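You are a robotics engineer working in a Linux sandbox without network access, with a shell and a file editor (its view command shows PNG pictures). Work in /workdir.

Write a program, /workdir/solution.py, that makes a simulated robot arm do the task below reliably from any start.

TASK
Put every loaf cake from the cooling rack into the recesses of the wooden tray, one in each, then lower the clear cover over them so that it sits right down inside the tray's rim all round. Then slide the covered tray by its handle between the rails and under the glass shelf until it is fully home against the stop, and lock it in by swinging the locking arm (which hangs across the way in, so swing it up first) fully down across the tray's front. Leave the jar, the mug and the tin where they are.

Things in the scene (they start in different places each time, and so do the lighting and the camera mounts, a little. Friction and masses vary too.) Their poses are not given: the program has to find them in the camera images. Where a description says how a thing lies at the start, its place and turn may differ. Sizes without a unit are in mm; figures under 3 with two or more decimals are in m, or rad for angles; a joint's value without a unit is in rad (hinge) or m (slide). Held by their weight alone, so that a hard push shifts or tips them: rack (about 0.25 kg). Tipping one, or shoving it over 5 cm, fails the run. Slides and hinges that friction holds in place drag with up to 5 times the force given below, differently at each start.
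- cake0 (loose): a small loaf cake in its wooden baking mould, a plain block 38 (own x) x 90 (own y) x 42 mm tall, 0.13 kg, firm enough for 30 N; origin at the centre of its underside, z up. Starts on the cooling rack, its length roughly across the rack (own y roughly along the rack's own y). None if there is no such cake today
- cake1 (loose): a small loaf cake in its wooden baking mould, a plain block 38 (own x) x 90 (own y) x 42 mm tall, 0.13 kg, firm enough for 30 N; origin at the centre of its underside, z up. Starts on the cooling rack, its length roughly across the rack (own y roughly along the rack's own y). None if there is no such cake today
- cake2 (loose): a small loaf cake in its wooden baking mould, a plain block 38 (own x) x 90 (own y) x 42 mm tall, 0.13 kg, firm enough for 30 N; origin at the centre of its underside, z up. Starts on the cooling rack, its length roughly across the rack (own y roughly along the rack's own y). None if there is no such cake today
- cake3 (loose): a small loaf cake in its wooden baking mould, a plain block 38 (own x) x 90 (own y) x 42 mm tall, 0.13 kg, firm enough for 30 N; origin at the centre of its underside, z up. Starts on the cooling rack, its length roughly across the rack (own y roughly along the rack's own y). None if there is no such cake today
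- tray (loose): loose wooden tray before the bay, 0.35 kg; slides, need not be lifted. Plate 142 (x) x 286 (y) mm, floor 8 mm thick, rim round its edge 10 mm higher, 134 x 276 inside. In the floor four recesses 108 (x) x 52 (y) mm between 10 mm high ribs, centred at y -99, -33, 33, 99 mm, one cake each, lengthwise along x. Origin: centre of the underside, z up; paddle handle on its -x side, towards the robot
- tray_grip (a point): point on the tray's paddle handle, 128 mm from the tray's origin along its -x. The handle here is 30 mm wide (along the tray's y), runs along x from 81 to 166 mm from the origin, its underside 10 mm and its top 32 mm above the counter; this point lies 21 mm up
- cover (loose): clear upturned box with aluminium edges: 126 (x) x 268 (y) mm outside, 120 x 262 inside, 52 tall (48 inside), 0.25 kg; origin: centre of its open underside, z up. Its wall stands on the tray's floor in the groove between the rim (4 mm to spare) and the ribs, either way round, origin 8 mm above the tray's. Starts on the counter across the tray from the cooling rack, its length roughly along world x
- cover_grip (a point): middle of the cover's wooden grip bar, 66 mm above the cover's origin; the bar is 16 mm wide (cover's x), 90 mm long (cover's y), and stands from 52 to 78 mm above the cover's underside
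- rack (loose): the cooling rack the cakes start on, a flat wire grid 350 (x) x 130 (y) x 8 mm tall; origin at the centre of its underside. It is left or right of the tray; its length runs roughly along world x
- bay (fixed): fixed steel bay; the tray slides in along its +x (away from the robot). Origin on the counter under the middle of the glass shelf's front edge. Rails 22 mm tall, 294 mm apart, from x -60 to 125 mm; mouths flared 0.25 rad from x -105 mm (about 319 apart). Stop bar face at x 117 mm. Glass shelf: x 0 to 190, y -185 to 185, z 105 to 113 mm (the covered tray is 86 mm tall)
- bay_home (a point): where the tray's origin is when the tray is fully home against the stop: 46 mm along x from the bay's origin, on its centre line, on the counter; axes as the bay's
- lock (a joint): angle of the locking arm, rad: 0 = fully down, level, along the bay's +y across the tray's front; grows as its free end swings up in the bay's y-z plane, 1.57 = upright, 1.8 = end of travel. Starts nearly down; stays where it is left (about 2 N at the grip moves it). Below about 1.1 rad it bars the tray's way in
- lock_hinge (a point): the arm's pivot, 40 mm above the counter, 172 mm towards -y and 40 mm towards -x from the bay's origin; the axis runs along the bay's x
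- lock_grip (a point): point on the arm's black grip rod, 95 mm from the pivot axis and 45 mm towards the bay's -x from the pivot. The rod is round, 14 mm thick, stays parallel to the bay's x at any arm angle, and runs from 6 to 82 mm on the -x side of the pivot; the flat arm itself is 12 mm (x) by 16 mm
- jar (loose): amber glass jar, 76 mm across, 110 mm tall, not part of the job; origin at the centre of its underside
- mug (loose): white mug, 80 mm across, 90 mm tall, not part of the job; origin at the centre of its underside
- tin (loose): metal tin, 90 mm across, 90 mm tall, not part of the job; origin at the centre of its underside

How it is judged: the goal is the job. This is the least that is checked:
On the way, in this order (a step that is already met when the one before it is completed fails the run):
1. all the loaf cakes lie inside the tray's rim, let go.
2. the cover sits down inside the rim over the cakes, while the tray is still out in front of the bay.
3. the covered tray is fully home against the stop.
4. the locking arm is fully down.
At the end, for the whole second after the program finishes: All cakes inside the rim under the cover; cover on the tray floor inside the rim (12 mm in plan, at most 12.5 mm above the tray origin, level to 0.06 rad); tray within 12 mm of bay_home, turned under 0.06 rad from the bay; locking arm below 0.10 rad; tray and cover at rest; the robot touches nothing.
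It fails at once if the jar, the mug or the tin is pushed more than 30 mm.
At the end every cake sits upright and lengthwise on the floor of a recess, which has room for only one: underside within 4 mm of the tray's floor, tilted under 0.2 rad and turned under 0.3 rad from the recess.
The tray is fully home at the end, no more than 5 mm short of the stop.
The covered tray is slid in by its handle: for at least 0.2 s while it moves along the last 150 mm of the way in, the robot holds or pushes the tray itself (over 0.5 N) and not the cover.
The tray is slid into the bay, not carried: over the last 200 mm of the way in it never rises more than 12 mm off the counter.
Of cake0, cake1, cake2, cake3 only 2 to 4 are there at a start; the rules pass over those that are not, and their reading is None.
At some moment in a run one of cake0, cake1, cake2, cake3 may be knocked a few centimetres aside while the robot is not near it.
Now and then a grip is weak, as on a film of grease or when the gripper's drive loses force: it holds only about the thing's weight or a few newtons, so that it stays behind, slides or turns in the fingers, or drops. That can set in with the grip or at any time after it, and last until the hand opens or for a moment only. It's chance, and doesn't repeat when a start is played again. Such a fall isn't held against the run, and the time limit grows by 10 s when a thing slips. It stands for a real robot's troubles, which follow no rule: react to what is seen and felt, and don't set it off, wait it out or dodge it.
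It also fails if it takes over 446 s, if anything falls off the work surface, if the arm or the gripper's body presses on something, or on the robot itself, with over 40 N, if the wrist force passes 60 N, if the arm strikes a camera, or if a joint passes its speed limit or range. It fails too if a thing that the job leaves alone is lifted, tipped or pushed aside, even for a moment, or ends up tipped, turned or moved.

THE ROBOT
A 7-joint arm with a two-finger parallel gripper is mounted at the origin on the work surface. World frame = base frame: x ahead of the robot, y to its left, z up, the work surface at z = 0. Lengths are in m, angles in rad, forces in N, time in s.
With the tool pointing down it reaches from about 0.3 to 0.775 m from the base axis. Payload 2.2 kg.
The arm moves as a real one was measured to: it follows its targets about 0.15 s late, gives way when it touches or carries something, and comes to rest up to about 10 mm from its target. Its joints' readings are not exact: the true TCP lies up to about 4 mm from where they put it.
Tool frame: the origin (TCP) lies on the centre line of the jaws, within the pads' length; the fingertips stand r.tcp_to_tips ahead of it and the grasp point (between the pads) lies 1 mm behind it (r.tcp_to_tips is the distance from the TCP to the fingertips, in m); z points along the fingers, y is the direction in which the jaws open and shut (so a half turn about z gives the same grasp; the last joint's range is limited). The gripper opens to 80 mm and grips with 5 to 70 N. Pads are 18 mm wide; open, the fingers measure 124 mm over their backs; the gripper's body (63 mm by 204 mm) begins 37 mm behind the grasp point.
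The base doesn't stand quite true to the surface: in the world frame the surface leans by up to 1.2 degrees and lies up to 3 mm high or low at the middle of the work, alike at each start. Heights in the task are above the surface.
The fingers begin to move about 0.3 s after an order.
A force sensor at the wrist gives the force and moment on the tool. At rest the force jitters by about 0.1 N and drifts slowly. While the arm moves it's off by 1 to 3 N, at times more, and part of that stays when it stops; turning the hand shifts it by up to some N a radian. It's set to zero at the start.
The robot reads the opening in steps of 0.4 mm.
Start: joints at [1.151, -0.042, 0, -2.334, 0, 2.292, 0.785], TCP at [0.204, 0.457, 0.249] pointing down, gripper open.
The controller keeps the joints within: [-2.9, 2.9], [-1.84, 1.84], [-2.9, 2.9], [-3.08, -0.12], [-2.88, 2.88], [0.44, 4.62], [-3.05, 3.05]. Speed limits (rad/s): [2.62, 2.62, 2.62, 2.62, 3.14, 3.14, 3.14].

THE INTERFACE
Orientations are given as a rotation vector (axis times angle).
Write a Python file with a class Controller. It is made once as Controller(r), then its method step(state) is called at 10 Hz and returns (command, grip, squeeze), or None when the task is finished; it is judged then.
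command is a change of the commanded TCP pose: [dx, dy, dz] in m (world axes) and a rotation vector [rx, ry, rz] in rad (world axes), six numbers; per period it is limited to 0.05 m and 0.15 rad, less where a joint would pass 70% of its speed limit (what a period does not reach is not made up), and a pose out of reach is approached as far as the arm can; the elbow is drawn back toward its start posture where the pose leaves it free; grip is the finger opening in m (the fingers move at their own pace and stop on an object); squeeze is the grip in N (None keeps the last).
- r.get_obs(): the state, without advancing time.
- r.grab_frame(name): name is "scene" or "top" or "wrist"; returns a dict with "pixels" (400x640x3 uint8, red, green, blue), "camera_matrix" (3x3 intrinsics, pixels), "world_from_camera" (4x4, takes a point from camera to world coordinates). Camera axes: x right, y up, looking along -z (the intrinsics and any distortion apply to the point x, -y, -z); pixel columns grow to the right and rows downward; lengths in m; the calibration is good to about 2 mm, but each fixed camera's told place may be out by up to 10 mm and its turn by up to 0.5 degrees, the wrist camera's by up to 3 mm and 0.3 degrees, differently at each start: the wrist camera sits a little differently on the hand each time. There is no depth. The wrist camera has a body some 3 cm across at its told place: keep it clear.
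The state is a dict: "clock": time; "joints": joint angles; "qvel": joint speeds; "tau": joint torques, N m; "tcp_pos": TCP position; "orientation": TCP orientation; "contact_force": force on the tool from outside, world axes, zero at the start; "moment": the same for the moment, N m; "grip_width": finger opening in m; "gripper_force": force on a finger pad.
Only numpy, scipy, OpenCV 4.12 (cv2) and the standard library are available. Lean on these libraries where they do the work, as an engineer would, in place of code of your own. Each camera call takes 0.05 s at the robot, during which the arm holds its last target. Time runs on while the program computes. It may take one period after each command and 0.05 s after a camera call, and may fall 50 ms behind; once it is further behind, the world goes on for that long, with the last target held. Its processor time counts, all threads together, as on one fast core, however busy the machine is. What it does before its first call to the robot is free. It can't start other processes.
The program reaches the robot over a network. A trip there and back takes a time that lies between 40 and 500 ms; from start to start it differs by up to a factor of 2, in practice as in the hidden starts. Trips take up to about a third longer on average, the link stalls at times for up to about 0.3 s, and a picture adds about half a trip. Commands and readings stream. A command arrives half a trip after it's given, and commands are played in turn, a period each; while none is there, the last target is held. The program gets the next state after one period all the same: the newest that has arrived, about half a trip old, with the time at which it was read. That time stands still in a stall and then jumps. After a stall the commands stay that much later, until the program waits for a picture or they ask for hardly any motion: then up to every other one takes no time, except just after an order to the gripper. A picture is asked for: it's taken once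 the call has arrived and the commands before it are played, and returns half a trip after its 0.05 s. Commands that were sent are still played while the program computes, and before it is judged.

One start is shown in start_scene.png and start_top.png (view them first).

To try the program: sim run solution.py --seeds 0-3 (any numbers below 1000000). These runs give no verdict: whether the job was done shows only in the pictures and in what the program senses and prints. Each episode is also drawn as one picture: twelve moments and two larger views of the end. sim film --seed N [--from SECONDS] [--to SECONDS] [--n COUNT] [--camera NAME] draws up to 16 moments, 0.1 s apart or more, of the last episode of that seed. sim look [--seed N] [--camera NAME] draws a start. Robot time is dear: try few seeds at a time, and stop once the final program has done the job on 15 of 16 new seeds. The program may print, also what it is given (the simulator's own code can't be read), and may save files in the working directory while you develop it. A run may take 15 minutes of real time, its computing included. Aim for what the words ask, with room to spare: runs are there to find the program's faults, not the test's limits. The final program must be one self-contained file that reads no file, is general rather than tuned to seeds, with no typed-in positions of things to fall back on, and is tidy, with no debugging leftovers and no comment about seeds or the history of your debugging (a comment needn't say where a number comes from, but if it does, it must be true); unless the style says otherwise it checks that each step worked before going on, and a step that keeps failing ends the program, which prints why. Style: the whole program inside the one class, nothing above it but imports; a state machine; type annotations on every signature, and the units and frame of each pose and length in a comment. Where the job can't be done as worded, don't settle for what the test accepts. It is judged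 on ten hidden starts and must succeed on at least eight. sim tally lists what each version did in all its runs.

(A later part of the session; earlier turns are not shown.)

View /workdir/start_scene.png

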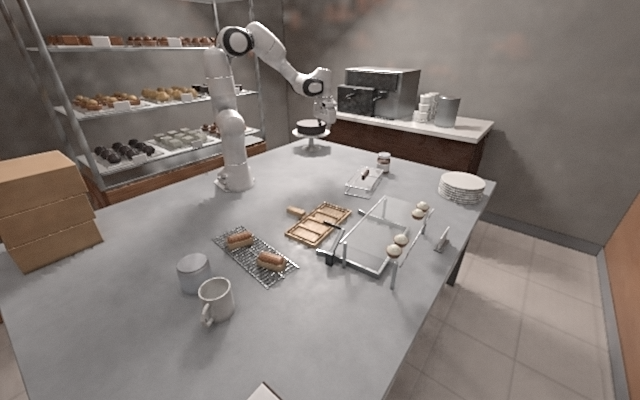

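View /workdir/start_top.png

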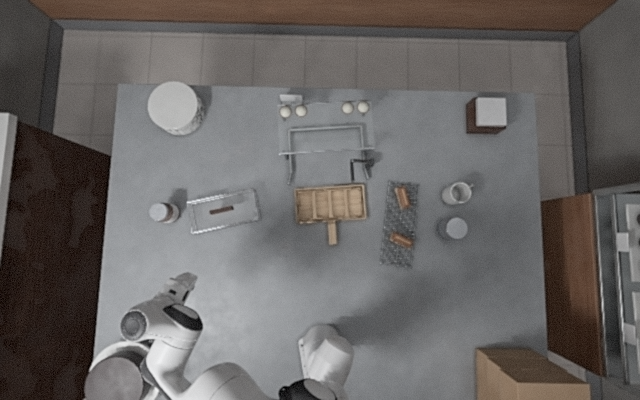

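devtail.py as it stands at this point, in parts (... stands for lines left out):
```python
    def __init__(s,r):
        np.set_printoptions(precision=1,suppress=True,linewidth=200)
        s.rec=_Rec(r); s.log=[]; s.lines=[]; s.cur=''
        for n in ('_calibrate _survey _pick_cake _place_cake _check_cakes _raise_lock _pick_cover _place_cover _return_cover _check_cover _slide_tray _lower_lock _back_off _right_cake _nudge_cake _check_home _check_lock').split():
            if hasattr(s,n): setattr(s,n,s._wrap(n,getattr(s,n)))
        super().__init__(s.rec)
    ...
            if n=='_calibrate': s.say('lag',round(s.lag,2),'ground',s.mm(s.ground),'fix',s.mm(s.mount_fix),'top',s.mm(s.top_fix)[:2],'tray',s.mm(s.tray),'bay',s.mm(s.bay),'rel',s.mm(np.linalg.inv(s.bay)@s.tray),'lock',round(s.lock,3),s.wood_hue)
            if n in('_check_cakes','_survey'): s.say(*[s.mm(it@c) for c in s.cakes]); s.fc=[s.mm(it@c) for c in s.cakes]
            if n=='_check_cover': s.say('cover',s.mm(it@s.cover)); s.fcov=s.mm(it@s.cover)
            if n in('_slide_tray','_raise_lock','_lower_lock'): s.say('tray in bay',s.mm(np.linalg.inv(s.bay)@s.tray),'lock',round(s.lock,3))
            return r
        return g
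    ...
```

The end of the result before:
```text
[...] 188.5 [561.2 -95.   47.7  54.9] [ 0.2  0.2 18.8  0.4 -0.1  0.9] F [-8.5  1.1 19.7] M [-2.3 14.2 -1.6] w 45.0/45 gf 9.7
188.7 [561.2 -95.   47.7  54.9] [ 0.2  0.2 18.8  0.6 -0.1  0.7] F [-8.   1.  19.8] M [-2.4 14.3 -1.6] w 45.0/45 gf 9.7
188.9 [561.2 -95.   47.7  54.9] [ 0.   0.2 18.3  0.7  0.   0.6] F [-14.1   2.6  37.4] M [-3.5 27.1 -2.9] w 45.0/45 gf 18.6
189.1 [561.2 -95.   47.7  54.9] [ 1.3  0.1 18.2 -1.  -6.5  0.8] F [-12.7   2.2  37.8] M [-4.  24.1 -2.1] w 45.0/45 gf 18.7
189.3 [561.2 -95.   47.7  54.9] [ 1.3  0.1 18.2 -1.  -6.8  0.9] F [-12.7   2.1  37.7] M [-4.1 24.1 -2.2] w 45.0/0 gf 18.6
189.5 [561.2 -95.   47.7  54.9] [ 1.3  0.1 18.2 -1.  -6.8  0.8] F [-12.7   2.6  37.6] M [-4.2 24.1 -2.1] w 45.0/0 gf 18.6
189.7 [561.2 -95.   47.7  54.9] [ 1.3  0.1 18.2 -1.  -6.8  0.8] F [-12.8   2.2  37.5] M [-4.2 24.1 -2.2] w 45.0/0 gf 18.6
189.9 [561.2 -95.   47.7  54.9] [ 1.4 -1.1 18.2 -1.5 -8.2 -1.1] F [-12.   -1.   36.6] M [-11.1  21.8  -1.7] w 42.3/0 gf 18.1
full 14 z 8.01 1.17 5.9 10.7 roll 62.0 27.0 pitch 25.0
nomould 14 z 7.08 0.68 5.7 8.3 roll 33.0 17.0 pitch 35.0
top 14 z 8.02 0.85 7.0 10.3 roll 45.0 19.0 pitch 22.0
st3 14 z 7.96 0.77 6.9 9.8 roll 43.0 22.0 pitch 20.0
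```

```bash
cd /workdir; python3 - <<'E'
from rp import *
F=load('069797')
cv2.imwrite('m.png',np.vstack([np.hstack([cv2.resize(F[i]['pixels'][y:y+110,x:x+160,::-1],None,fx=6,fy=6,interpolation=cv2.INTER_CUBIC) for i,x,y in r]) for r in (((27,30,0),(27,440,0)),((28,190,30),(28,340,30)))]))
E
```

View /workdir/m.png

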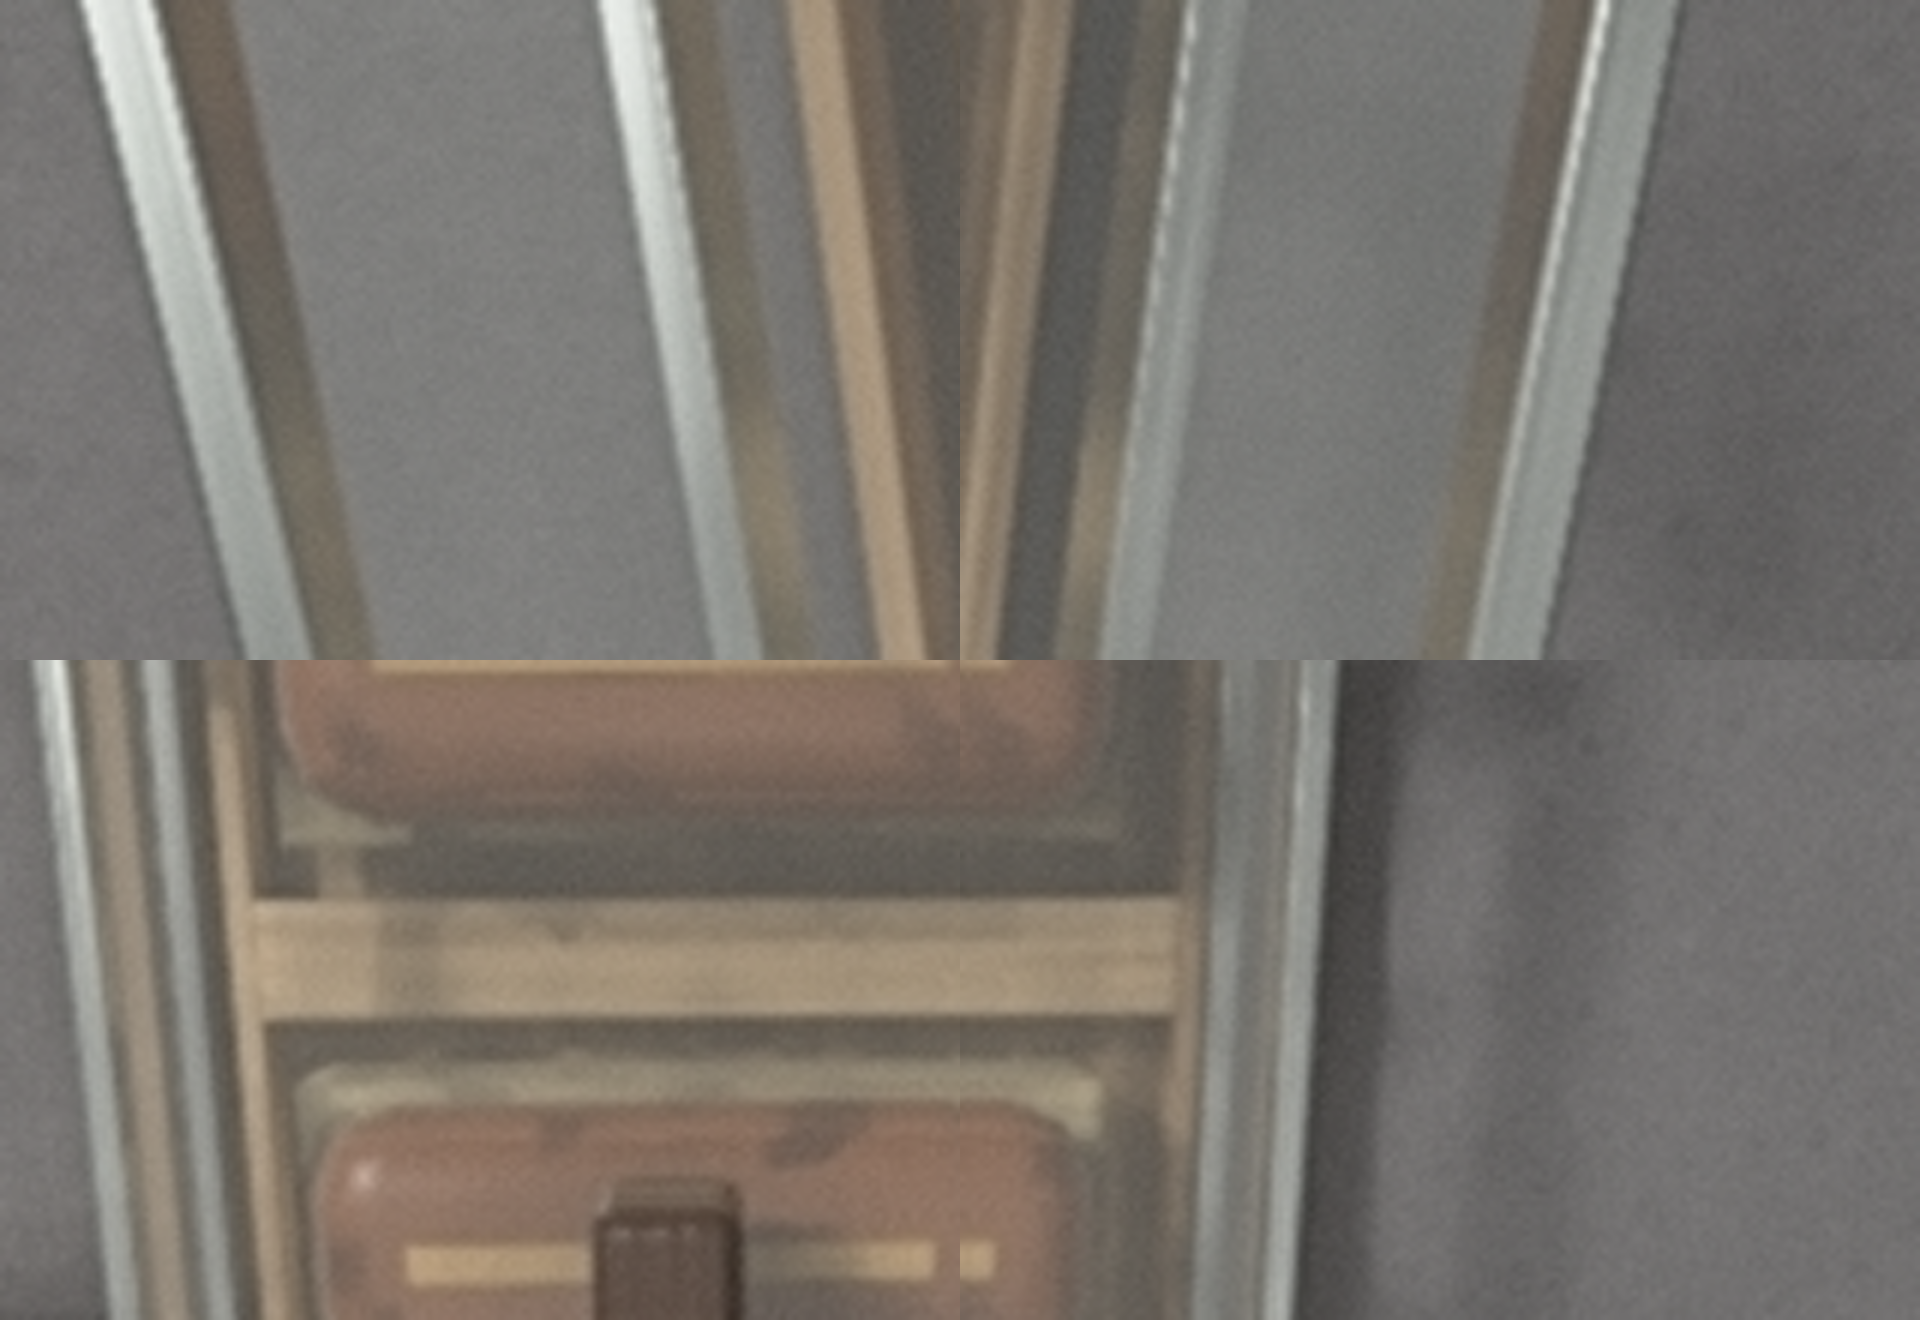

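```bash
cd /workdir; python3 - <<'E'
s=open('solution.py').read()
def rep(a,b,n=1):
    global s
    assert s.count(a)>=1,a
    s=s.replace(a,b)
def between(a,b,new):
    global s
    i=s.index(a); j=s.index(b,i); s=s[:i]+new+s[j:]
between('        RAISE_LOCK = "swing','    class Setback','''        SWING_LOCK = "swing the locking arm"
        CHECK_LOCK = "check the locking arm"
        PICK_COVER = "pick up the cover"
        PLACE_COVER = "lower the cover into the tray"
        RETURN_COVER = "put the cover back on the counter"
        CHECK_COVER = "check the cover"
        SLIDE_TRAY = "slide the tray home"
        FIND_TRAY = "find the covered tray"
        CHECK_HOME = "check that the tray is home"
        DONE = "finish"
        GIVE_UP = "give up"

''')
rep("MAX_SETBACKS = 5                    # of one state, with no progress in between","MAX_FAILURES = 6                    # of any one state")
rep("LOCK_UP, LOCK_CLEAR, LOCK_SHUT = 1.5, 1.3, 0.05 ","LOCK_UP, LOCK_CLEAR, LOCK_SHUT = 1.65, 1.3, 0.05")
rep('''
        self.machine = self._run()
''','''        self.tray_home = False

        self.state = self.State.CALIBRATE
        self.failures: Counter = Counter()      # by state
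        self.machine = self._run()
''')
rep("        self.tray_unsure = self.lock_unsure = False\n","")
between("            state.RAISE_LOCK: (self._raise_lock","    def _calibrate",'''            state.SWING_LOCK: (self._swing_lock, state.CHECK_LOCK),
            state.CHECK_LOCK: (self._check_lock, state.CHECK_LOCK),
            state.PICK_COVER: (self._pick_cover, state.PICK_COVER),
            state.PLACE_COVER: (self._place_cover, state.CHECK_COVER),
            state.RETURN_COVER: (self._return_cover, state.CHECK_COVER),
            state.CHECK_COVER: (self._check_cover, state.CHECK_COVER),
            state.SLIDE_TRAY: (self._slide_tray, state.FIND_TRAY),
            state.FIND_TRAY: (self._find_tray, state.FIND_TRAY),
            state.CHECK_HOME: (self._check_home, state.FIND_TRAY),
        }
        while self.state in table:
            work, fallback = table[self.state]
            try:
                self.state = yield from work()
            except self.Setback as reason:
                yield from self._back_off()
                self.state = self._retry(str(reason), fallback)
        if self.state is state.DONE:
            print(f"{self.obs['clock']:.0f} s: done; {len(self.cakes)} cakes are covered, home and locked in")
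        else:
            yield from self._back_off()

    def _retry(self, reason: str, following: State) -> State:
        """Counts a failure of the present state; returns the state to go on with."""
        self.failures[self.state] += 1
        print(f"{self.obs['clock']:.0f} s: trouble trying to {self.state.value}: {reason}")
        if self.failures[self.state] < self.MAX_FAILURES:
            return following
        print(f"Giving up after {self.MAX_FAILURES} failures to {self.state.value}: {reason}")
        return self.State.GIVE_UP

''')
rep('''            print(f"{self.obs['clock']:.0f} s: a cake is not where it was last seen")
            return self.State.SURVEY
''','''            return self._retry("it is not where it was last seen", self.State.SURVEY)
''')
rep('''        try:
            seat = yield from self._carry(seat, self.cake_block, self._obstacles(cake=index), (0.032, 0.066, 0.11, 0.16))
''','''        try:
            seat = yield from self._carry(seat, self.cake_parts, self.cake_block, self._obstacles(cake=index),
                                          (0.032, 0.066, 0.11, 0.16))
''')
between("        if any(self._recess_of(cake) is None for cake in self.cakes):","    def _pick_cover",'''        if self._recess_of(self.cakes[self.cake_index]) is None:
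            return self._retry("the last one moved does not sit in a recess", self.State.PICK_CAKE)
        if any(self._recess_of(cake) is None for cake in self.cakes):
            return self.State.PICK_CAKE
        return self.State.PICK_COVER if self.lock > self.LOCK_CLEAR else self.State.SWING_LOCK

    def _swing_lock(self) -> Generator[np.ndarray, None, State]:
        """Swings the locking arm by its rod: down if the tray is home, and otherwise up."""
        def grip(angle: float, depth: float) -> np.ndarray:
            """Hand pose with the rod lying depth behind the TCP; the camera keeps away from the shelf."""
            _, y, z = self._apply(self._lock_frame(np.eye(4), angle), np.array([0.0, self.LOCK_RADIUS, 0.0]))   # bay frame
            return self.bay @ self._pose(self.ROD_GRIP_X, y, z - depth, yaw=np.pi)

        # As the rod turns between the pads it rolls towards the fingertips, so the grip starts deep.
        angles = np.linspace(self.lock, 0.0 if self.tray_home else self.LOCK_UP, 20)
        arc = [grip(angle, depth) for angle, depth in zip(angles, np.linspace(0.004, 0.0, 20))]
        yield from self._travel(self._above(arc[0], max(self.TRAVEL_HEIGHT, arc[0][2, 3] + 0.045)))
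        yield from self._take(arc[0], 0.04, self.ROD_WIDTH, 25.0, 0.025)
        if (yield from self._follow(arc, 0.05, limit=32.0)):
            raise self.Setback("it is blocked")
        if self.tray_home:      # the arm gives way to the hinge's friction, so press on until the end is felt
            yield from self._move(self._pose(z=-0.03) @ arc[-1], 0.012, limit=9.0)
        yield from self._release(0.02)
        return self.State.CHECK_LOCK

    def _check_lock(self) -> Generator[np.ndarray, None, State]:
        view = yield from self._look(self.bay @ self._pose(-0.09, -0.03, 0.24, yaw=np.pi))
        self._fit_lock([view])
        if (self.lock > self.LOCK_SHUT) if self.tray_home else (self.lock < self.LOCK_CLEAR):
            return self._retry(f"it stands at {self.lock:.2f} rad", self.State.SWING_LOCK)
        if not self.tray_home:
            return self.State.CHECK_CAKES
        self._fit_tray(view)
        return self.State.DONE if self._tray_is_home() else self._retry("the tray has moved", self.State.CHECK_HOME)

''')
between("    def _pick_cover","    def _take(",'''    def _pick_cover(self) -> Generator[np.ndarray, None, State]:
        yield from self._find_cover()
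        grip = self._nearer_way_round(self.cover @ self._pose(z=self.BAR_GRIP_Z))
        yield from self._travel(self._above(grip, self.TRAVEL_HEIGHT))
        yield from self._take(grip, 0.045, self.BAR_WIDTH, 50.0, 0.03)
        self.in_hand = self._pose(z=-self.BAR_GRIP_Z)
        return self.State.RETURN_COVER if self._cover_is_over_tray() else self.State.PLACE_COVER

    def _place_cover(self) -> Generator[np.ndarray, None, State]:
        seat = self.tray @ self._pose(z=self.FLOOR_Z, yaw=np.pi / 2)
        try:
            seat = yield from self._carry(seat, self.cover_parts, self.cover_block, self._obstacles(cover=False),
                                          (0.066, 0.10, 0.125))
            for height, tolerance in ((0.052, 0.002), (0.017, 0.0007)):    # underside above its seat
                yield from self._wait()
                self._fit_in_hand(self.cover_parts)
                goal = seat @ np.linalg.inv(self.in_hand)
                if (yield from self._move(self._pose(z=height) @ goal, 0.05, limit=6.0)):
                    return self._retry("it meets something above the rim", self.State.RETURN_COVER)
                yield from self._settle(tolerance, 7 * tolerance)
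            short = yield from self._lower(goal, 0.003)
        finally:
            self.cover = self._hand() @ self.in_hand
        if short > 0.005:
            return self._retry(f"it stops {short * 1000:.0f} mm above the tray's floor", self.State.RETURN_COVER)
        yield from self._release(0.02)
        return self.State.CHECK_COVER

    def _return_cover(self) -> Generator[np.ndarray, None, State]:
        """Clears the tray of a cover that is not seated, so that the tray and the cakes can be looked at again."""
        try:
            spot = yield from self._carry(self.cover_start, self.cover_parts, self.cover_block,
                                          self._obstacles(cover=False), (0.075, 0.10, 0.125))
            goal = spot @ np.linalg.inv(self.in_hand)
            yield from self._move(self._pose(z=0.02) @ goal, 0.1)
            yield from self._settle(0.003, 0.03)
            yield from self._lower(goal, 0.005)
        finally:
            self.cover = self._hand() @ self.in_hand
        yield from self._release(0.02)
        return self.State.CHECK_CAKES

    def _check_cover(self) -> Generator[np.ndarray, None, State]:
        yield from self._find_cover()
        if not self._cover_is_over_tray():
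            return self.State.CHECK_CAKES
        x, y, z, roll, pitch, _ = self._vector(np.linalg.inv(self.tray) @ self.cover)
        if max(abs(x), abs(y)) > 0.012 or z > self.FLOOR_Z + 0.003 or max(abs(roll), abs(pitch)) > 0.03:
            return self._retry("it is not down inside the rim", self.State.PICK_COVER)
        return self.State.SLIDE_TRAY

    def _slide_tray(self) -> Generator[np.ndarray, None, State]:
        offset = self._pose(*self.HANDLE_GRIP, yaw=np.pi)   # tray frame; the camera keeps away from the shelf

        def push_to(x: float, speed: float) -> Generator[np.ndarray, None, None]:
            """Brings the tray's origin to x on the bay's centre line."""
            if (yield from self._move(self.bay @ self._pose(x) @ offset, speed, turn_rate=0.15, limit=20.0)):
                raise self.Setback("it jams")

        yield from self._travel(self._above(self.tray @ offset, self.TRAVEL_HEIGHT))
        yield from self._take(self.tray @ offset, 0.055, self.HANDLE_WIDTH, 70.0, 0.035)
        start, side, _, _, _, turn = self._vector(np.linalg.inv(self.bay) @ self.tray)
        try:
            if start < self.LINE_UP_X + 0.04 or abs(side) > 0.008 or abs(turn) > 0.05:
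                yield from push_to(min(start, self.LINE_UP_X), 0.03)
                yield from push_to(self.LINE_UP_X + 0.025, 0.05)
                yield from self._settle(0.002, 0.01, tries=3)
            if start < self.HOME_X - 0.015:
                yield from push_to(self.HOME_X - 0.01, 0.05)
            yield from self._move(self.bay @ self._pose(self.HOME_X + 0.025) @ offset, 0.012, limit=9.0)
        finally:
            self.tray = self._flat(self._hand() @ np.linalg.inv(offset))
        yield from self._release(0.025)
        return self.State.CHECK_HOME

    def _find_tray(self) -> Generator[np.ndarray, None, State]:
        """Looks from high up for the covered tray, which may have stayed anywhere along the way in."""
        view = yield from self._look(self.bay @ self._pose(-0.18, 0.0, 0.33, yaw=np.pi))
        self.tray = self._search_tray(view, self.bay @ self._pose(-0.08), 0.16)
        return self.State.CHECK_HOME

    def _check_home(self) -> Generator[np.ndarray, None, State]:
        view = yield from self._look(self.tray @ self._pose(-0.10, 0.0, 0.2, yaw=np.pi))
        self._fit_tray(view)
        if not self._tray_is_home():
            return self._retry("it stands short of the stop", self.State.SLIDE_TRAY)
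        self.tray_home = True
        return self.State.SWING_LOCK

    # ------------------------------------------------------------------ steps shared by the states

    def _find_cover(self) -> Generator[np.ndarray, None, None]:
        """Looks down on where the cover was last known to be, and measures its pose."""
        view = yield from self._look(self._above(self._nearer_way_round(self.cover), 0.22))
        self._fit_cover(view)

''')
rep('''        if abs(self.obs["grip_width"] - width) > 0.006:
            raise self.Setback(f"the fingers shut to {self.obs['grip_width'] * 1000:.0f} mm")
''','''        if abs(self.obs["grip_width"] - width) > 0.006 or self.obs["gripper_force"] < squeeze / 2:
            raise self.Setback(f"the fingers shut to {self.obs['grip_width'] * 1000:.0f} mm with {self.obs['gripper_force']:.0f} N")
''')
rep('''        yield from self._settle(0.002, 0.03, tries=1)
''','''        yield from self._settle(0.0025, 0.03, tries=1)
''')
rep('''    def _carry(self, goal: np.ndarray, block: np.ndarray, obstacles: np.ndarray,
''','''    def _carry(self, goal: np.ndarray, parts: Sequence[tuple[np.ndarray, str]], block: np.ndarray, obstacles: np.ndarray,
''')
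rep('''        yield from self._wait(0.3)
        yield from self._follow(way[1:]''','''        yield from self._wait(0.2)
        self._fit_in_hand(parts)
        slip = self._vector(self.in_hand @ hand_on_thing)
        if np.abs(slip[:3]).max() > 0.005 or abs(slip[4]) > 0.12:
            raise self.Setback("it slides in the fingers as it is lifted")
        yield from self._follow(way[1:]''')
rep('''        yield from self._relax()
        yield from self._set_fingers(min(self.obs["grip_width"] + gap, self.FULL_OPENING))
''','''        self._relax()
        yield from self._wait(0.2)
        yield from self._set_fingers(min(self.obs["grip_width"] + gap, self.FULL_OPENING))
        yield from self._move(self._pose(z=0.035) @ self._pose(*self.aim), 0.1)
''')
rep('''"""Takes the strain off the arm, then opens the fingers by the gap."""''','''"""Takes the strain off the arm, opens the fingers by the gap and lifts them off the thing."""''')
rep('''        yield from self._move(self._above(self._hand(), max(self.aim[2] + 0.03, 0.13)), 0.15)
''','''        yield from self._move(self._above(self._pose(*self.aim), max(self.aim[2], 0.13)), 0.15)
''')
rep('''        yield from self._move(self._above(self._hand(), max(self.aim[2], 0.11)))
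        self.opening = self.FULL_OPENING
''','')
rep('''        grip, opening, _ = self._plan_cake_grip(index)
        self.opening = self.FULL_OPENING
''','''        grip, _, _ = self._plan_cake_grip(index)
''')
rep(", wait=False)",")")
rep('''pose: np.ndarray, wait: bool = True)''','''pose: np.ndarray)''')
rep('''        if wait:
            yield from self._wait()
''','')
rep('''        yield from self._travel(pose)
        yield from self._wait(0.3)
''','''        """Takes a wrist picture from the hand pose, or from near it while a state keeps failing."""
        failures = self.failures[self.state]
        aside = self._pose(y=0.02 * (-1) ** failures, z=0.008 * failures) if failures else np.eye(4)    # hand frame
        self.opening = self.FULL_OPENING
        yield from self._travel(pose @ aside)
        yield from self._wait(0.3)
''')
between("        force = self.obs[\"contact_force\"]\n","    def _move(",'''        schedule = np.cumsum(pace) / pace.sum() * times[-1]
        if np.isfinite(limit):      # keep watch until the readings have caught up
            schedule = np.pad(schedule, (0, int(self.lag / self.PERIOD) + 1), mode="edge")
        force = self.obs["contact_force"]
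        for time in schedule:
            aim = np.array([np.interp(time, times, column) for column in path.T])
            if speed > 0.1:     # friction pulls another way after a long move across the counter
                self.trim *= np.exp(-np.linalg.norm((aim - self.aim)[:2]) / 0.06)
            self.aim = aim
            yield from self._command()
            if np.linalg.norm(self.obs["contact_force"] - force) > limit:
                self._relax()
                yield from self._wait()
                return True
        return False

''')
between("    def _relax","    def _set_fingers",'''    def _relax(self) -> None:
        """Brings the aim back to where the hand is, so that it no longer presses."""
        self.aim = self._vector(self._hand())
        self.trim *= 0.5

''')
rep('''        yield from self._wait()
        for _ in range(tries):
''','''        yield from self._wait(self.commanded + self.lag - self.obs["clock"])
        for _ in range(tries):
''') if False else None
# waiting counts from the last change of the command
rep('''        self.sent = target
''','''        self.sent = target
        if np.abs(shift).max() > 1e-6 or np.abs(turn).max() > 1e-5:
            self.last_moved = self.obs["clock"]
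''')
rep('''        self.opening, self.squeeze =''','''        self.last_moved = self.obs["clock"]     # when the command last changed
        self.opening, self.squeeze =''')
between('''        until = self.obs["clock"] + (self.lag''',"    def _settle",'''        started = self.obs["clock"]
        yield from self._command()
        until = self.last_moved + self.lag if duration is None else started + duration
        patience = 1.5 if duration is None else 0.0
        while self.obs["clock"] < until + (patience if np.abs(self.obs["qvel"]).max() > 0.015 else 0.0):
            yield from self._command()

''')
rep('''    def _tray_is_home(self)''','''    def _cover_is_over_tray(self) -> bool:
        points = self._apply(np.linalg.inv(self.tray) @ self.cover, self.cover_cloud)   # tray frame
        return bool(np.any(np.all(np.abs(points[:, :2]) < (0.069, 0.141), axis=1)))

    def _tray_is_home(self)''')
between("    def _search_bar","    def _fit_in_hand",'''    def _search_bar(self, view: View, grid: np.ndarray, allowed: np.ndarray, yaws: np.ndarray, height: float) -> np.ndarray:
        """The rough pose of a cover whose origin is at the height, by its dark red bar."""
        plan = self._plan_view(view, "bar", grid, height + 0.075)
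        score, yaw = self._match_patch(plan, grid, (0.045, 0.008), 0.014, yaws)
        return self._above(self._peaks(score, yaw, grid, allowed, 1)[0][0], height)

    def _fit_cover(self, view: View) -> None:
        """Measures the pose of the cover, which may lean on the tray or the cakes after a fall."""
        grid = self._grid(self.cover, 0.17, 0.002)
        yaws = self._vector(self.cover)[5] + np.arange(-0.7, 0.7, 0.04)
        bar_axis = self._pose(z=0.07)   # cover frame
        best = (0.0, self.cover)
        for height in (0.004, 0.025, 0.05):
            guess = self._search_bar(view, grid, self._within(grid, self.cover, 0.1), yaws, height)
            guess, _ = self._fit_pose([view], guess, self.cover_parts[:1], np.array([0.01, 0.01, 0.01, 0.005, 0.08, 0.1]))
            guess = max((guess @ bar_axis @ self._pose(roll=roll) @ np.linalg.inv(bar_axis) for roll in np.arange(-0.5, 0.5, 0.02)),
                        key=lambda pose: sum(self._outline_contrast(view, self._project(view, self._apply(pose, points)), cue)
                                             for points, cue in self.cover_parts[1:]))
            pose, fit = self._fit_pose([view], guess, self.cover_parts, np.array([0.005, 0.005, 0.005, 0.05, 0.05, 0.03]))
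            best = max(best, (fit.matched[0] * fit.matched[1:].max(), pose), key=lambda option: option[0])
            if best[0] > 0.7:
                break
        if best[0] < 0.4:
            raise self.Setback("the cover does not fit the picture")
        self.cover = best[1]

''')
rep("self._search_bar(view, grid, across)","self._search_bar(view, grid, across, np.arange(0.0, np.pi, 0.05), 0.0)")
rep("redness - 0.3 * (grey - 120)","redness - 0.7 * (grey - 120)")
rep("box((-0.1323, 0.1323), (-0.0613, 0.0613), (0.0475,))","box((-0.131, 0.131), (-0.060, 0.060), (0.052,))")
rep("(-0.019, 0.019), (0.0, 0.027))]), \"any\")]","(-0.019, 0.019), (0.027,))]), \"any\")]   # mould's top")
rep("z < self.FLOOR_Z + 0.003\n","z < self.FLOOR_Z + 0.0035\n")
open('solution.py','w').write(s)
s=open('devtail.py').read()
rep("_raise_lock _pick_cover","_swing_lock _find_tray _pick_cover")
rep("if n in('_slide_tray','_raise_lock','_lower_lock')","if n in('_check_home','_check_lock','_find_tray','_slide_tray')")
open('devtail.py','w').write(s)
E
python3 t5.py >/dev/null; python3 - <<'E'
from rp import *
F=load('069797')
for i in (25,28,29,30,31):
    c,v=ctl(F[i]); 
    if i>25: c.cover=F[28]['ctx']['cover']
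    t=time.time(); c._fit_cover(v); print(i,mm(c,np.linalg.inv(F[28]['ctx']['tray'])@c.cover),time.time()-t)
E
```

View /workdir/m2.png

```text
25 [-130.8  329.1    0.4    3.9    0.2 1643.5] 0.19430208206176758
28 [  -1.5    0.9    8.3    3.3   -1.3 1569. ] 0.1810762882232666
29 [   8.9  -17.3   28.2    1.5  -10.4 1568.3] 0.5527915954589844
30 [  21.3  -10.1    8.5 -357.5    0.3 1569.2] 0.5577249526977539
Traceback (most recent call last):
  File "<stdin>", line 6, in <module>
  File "/workdir/solution.py", line 807, in _fit_cover
    raise self.Setback("the cover does not fit the picture")
solution.Controller.Setback: the cover does not fit the picture
```

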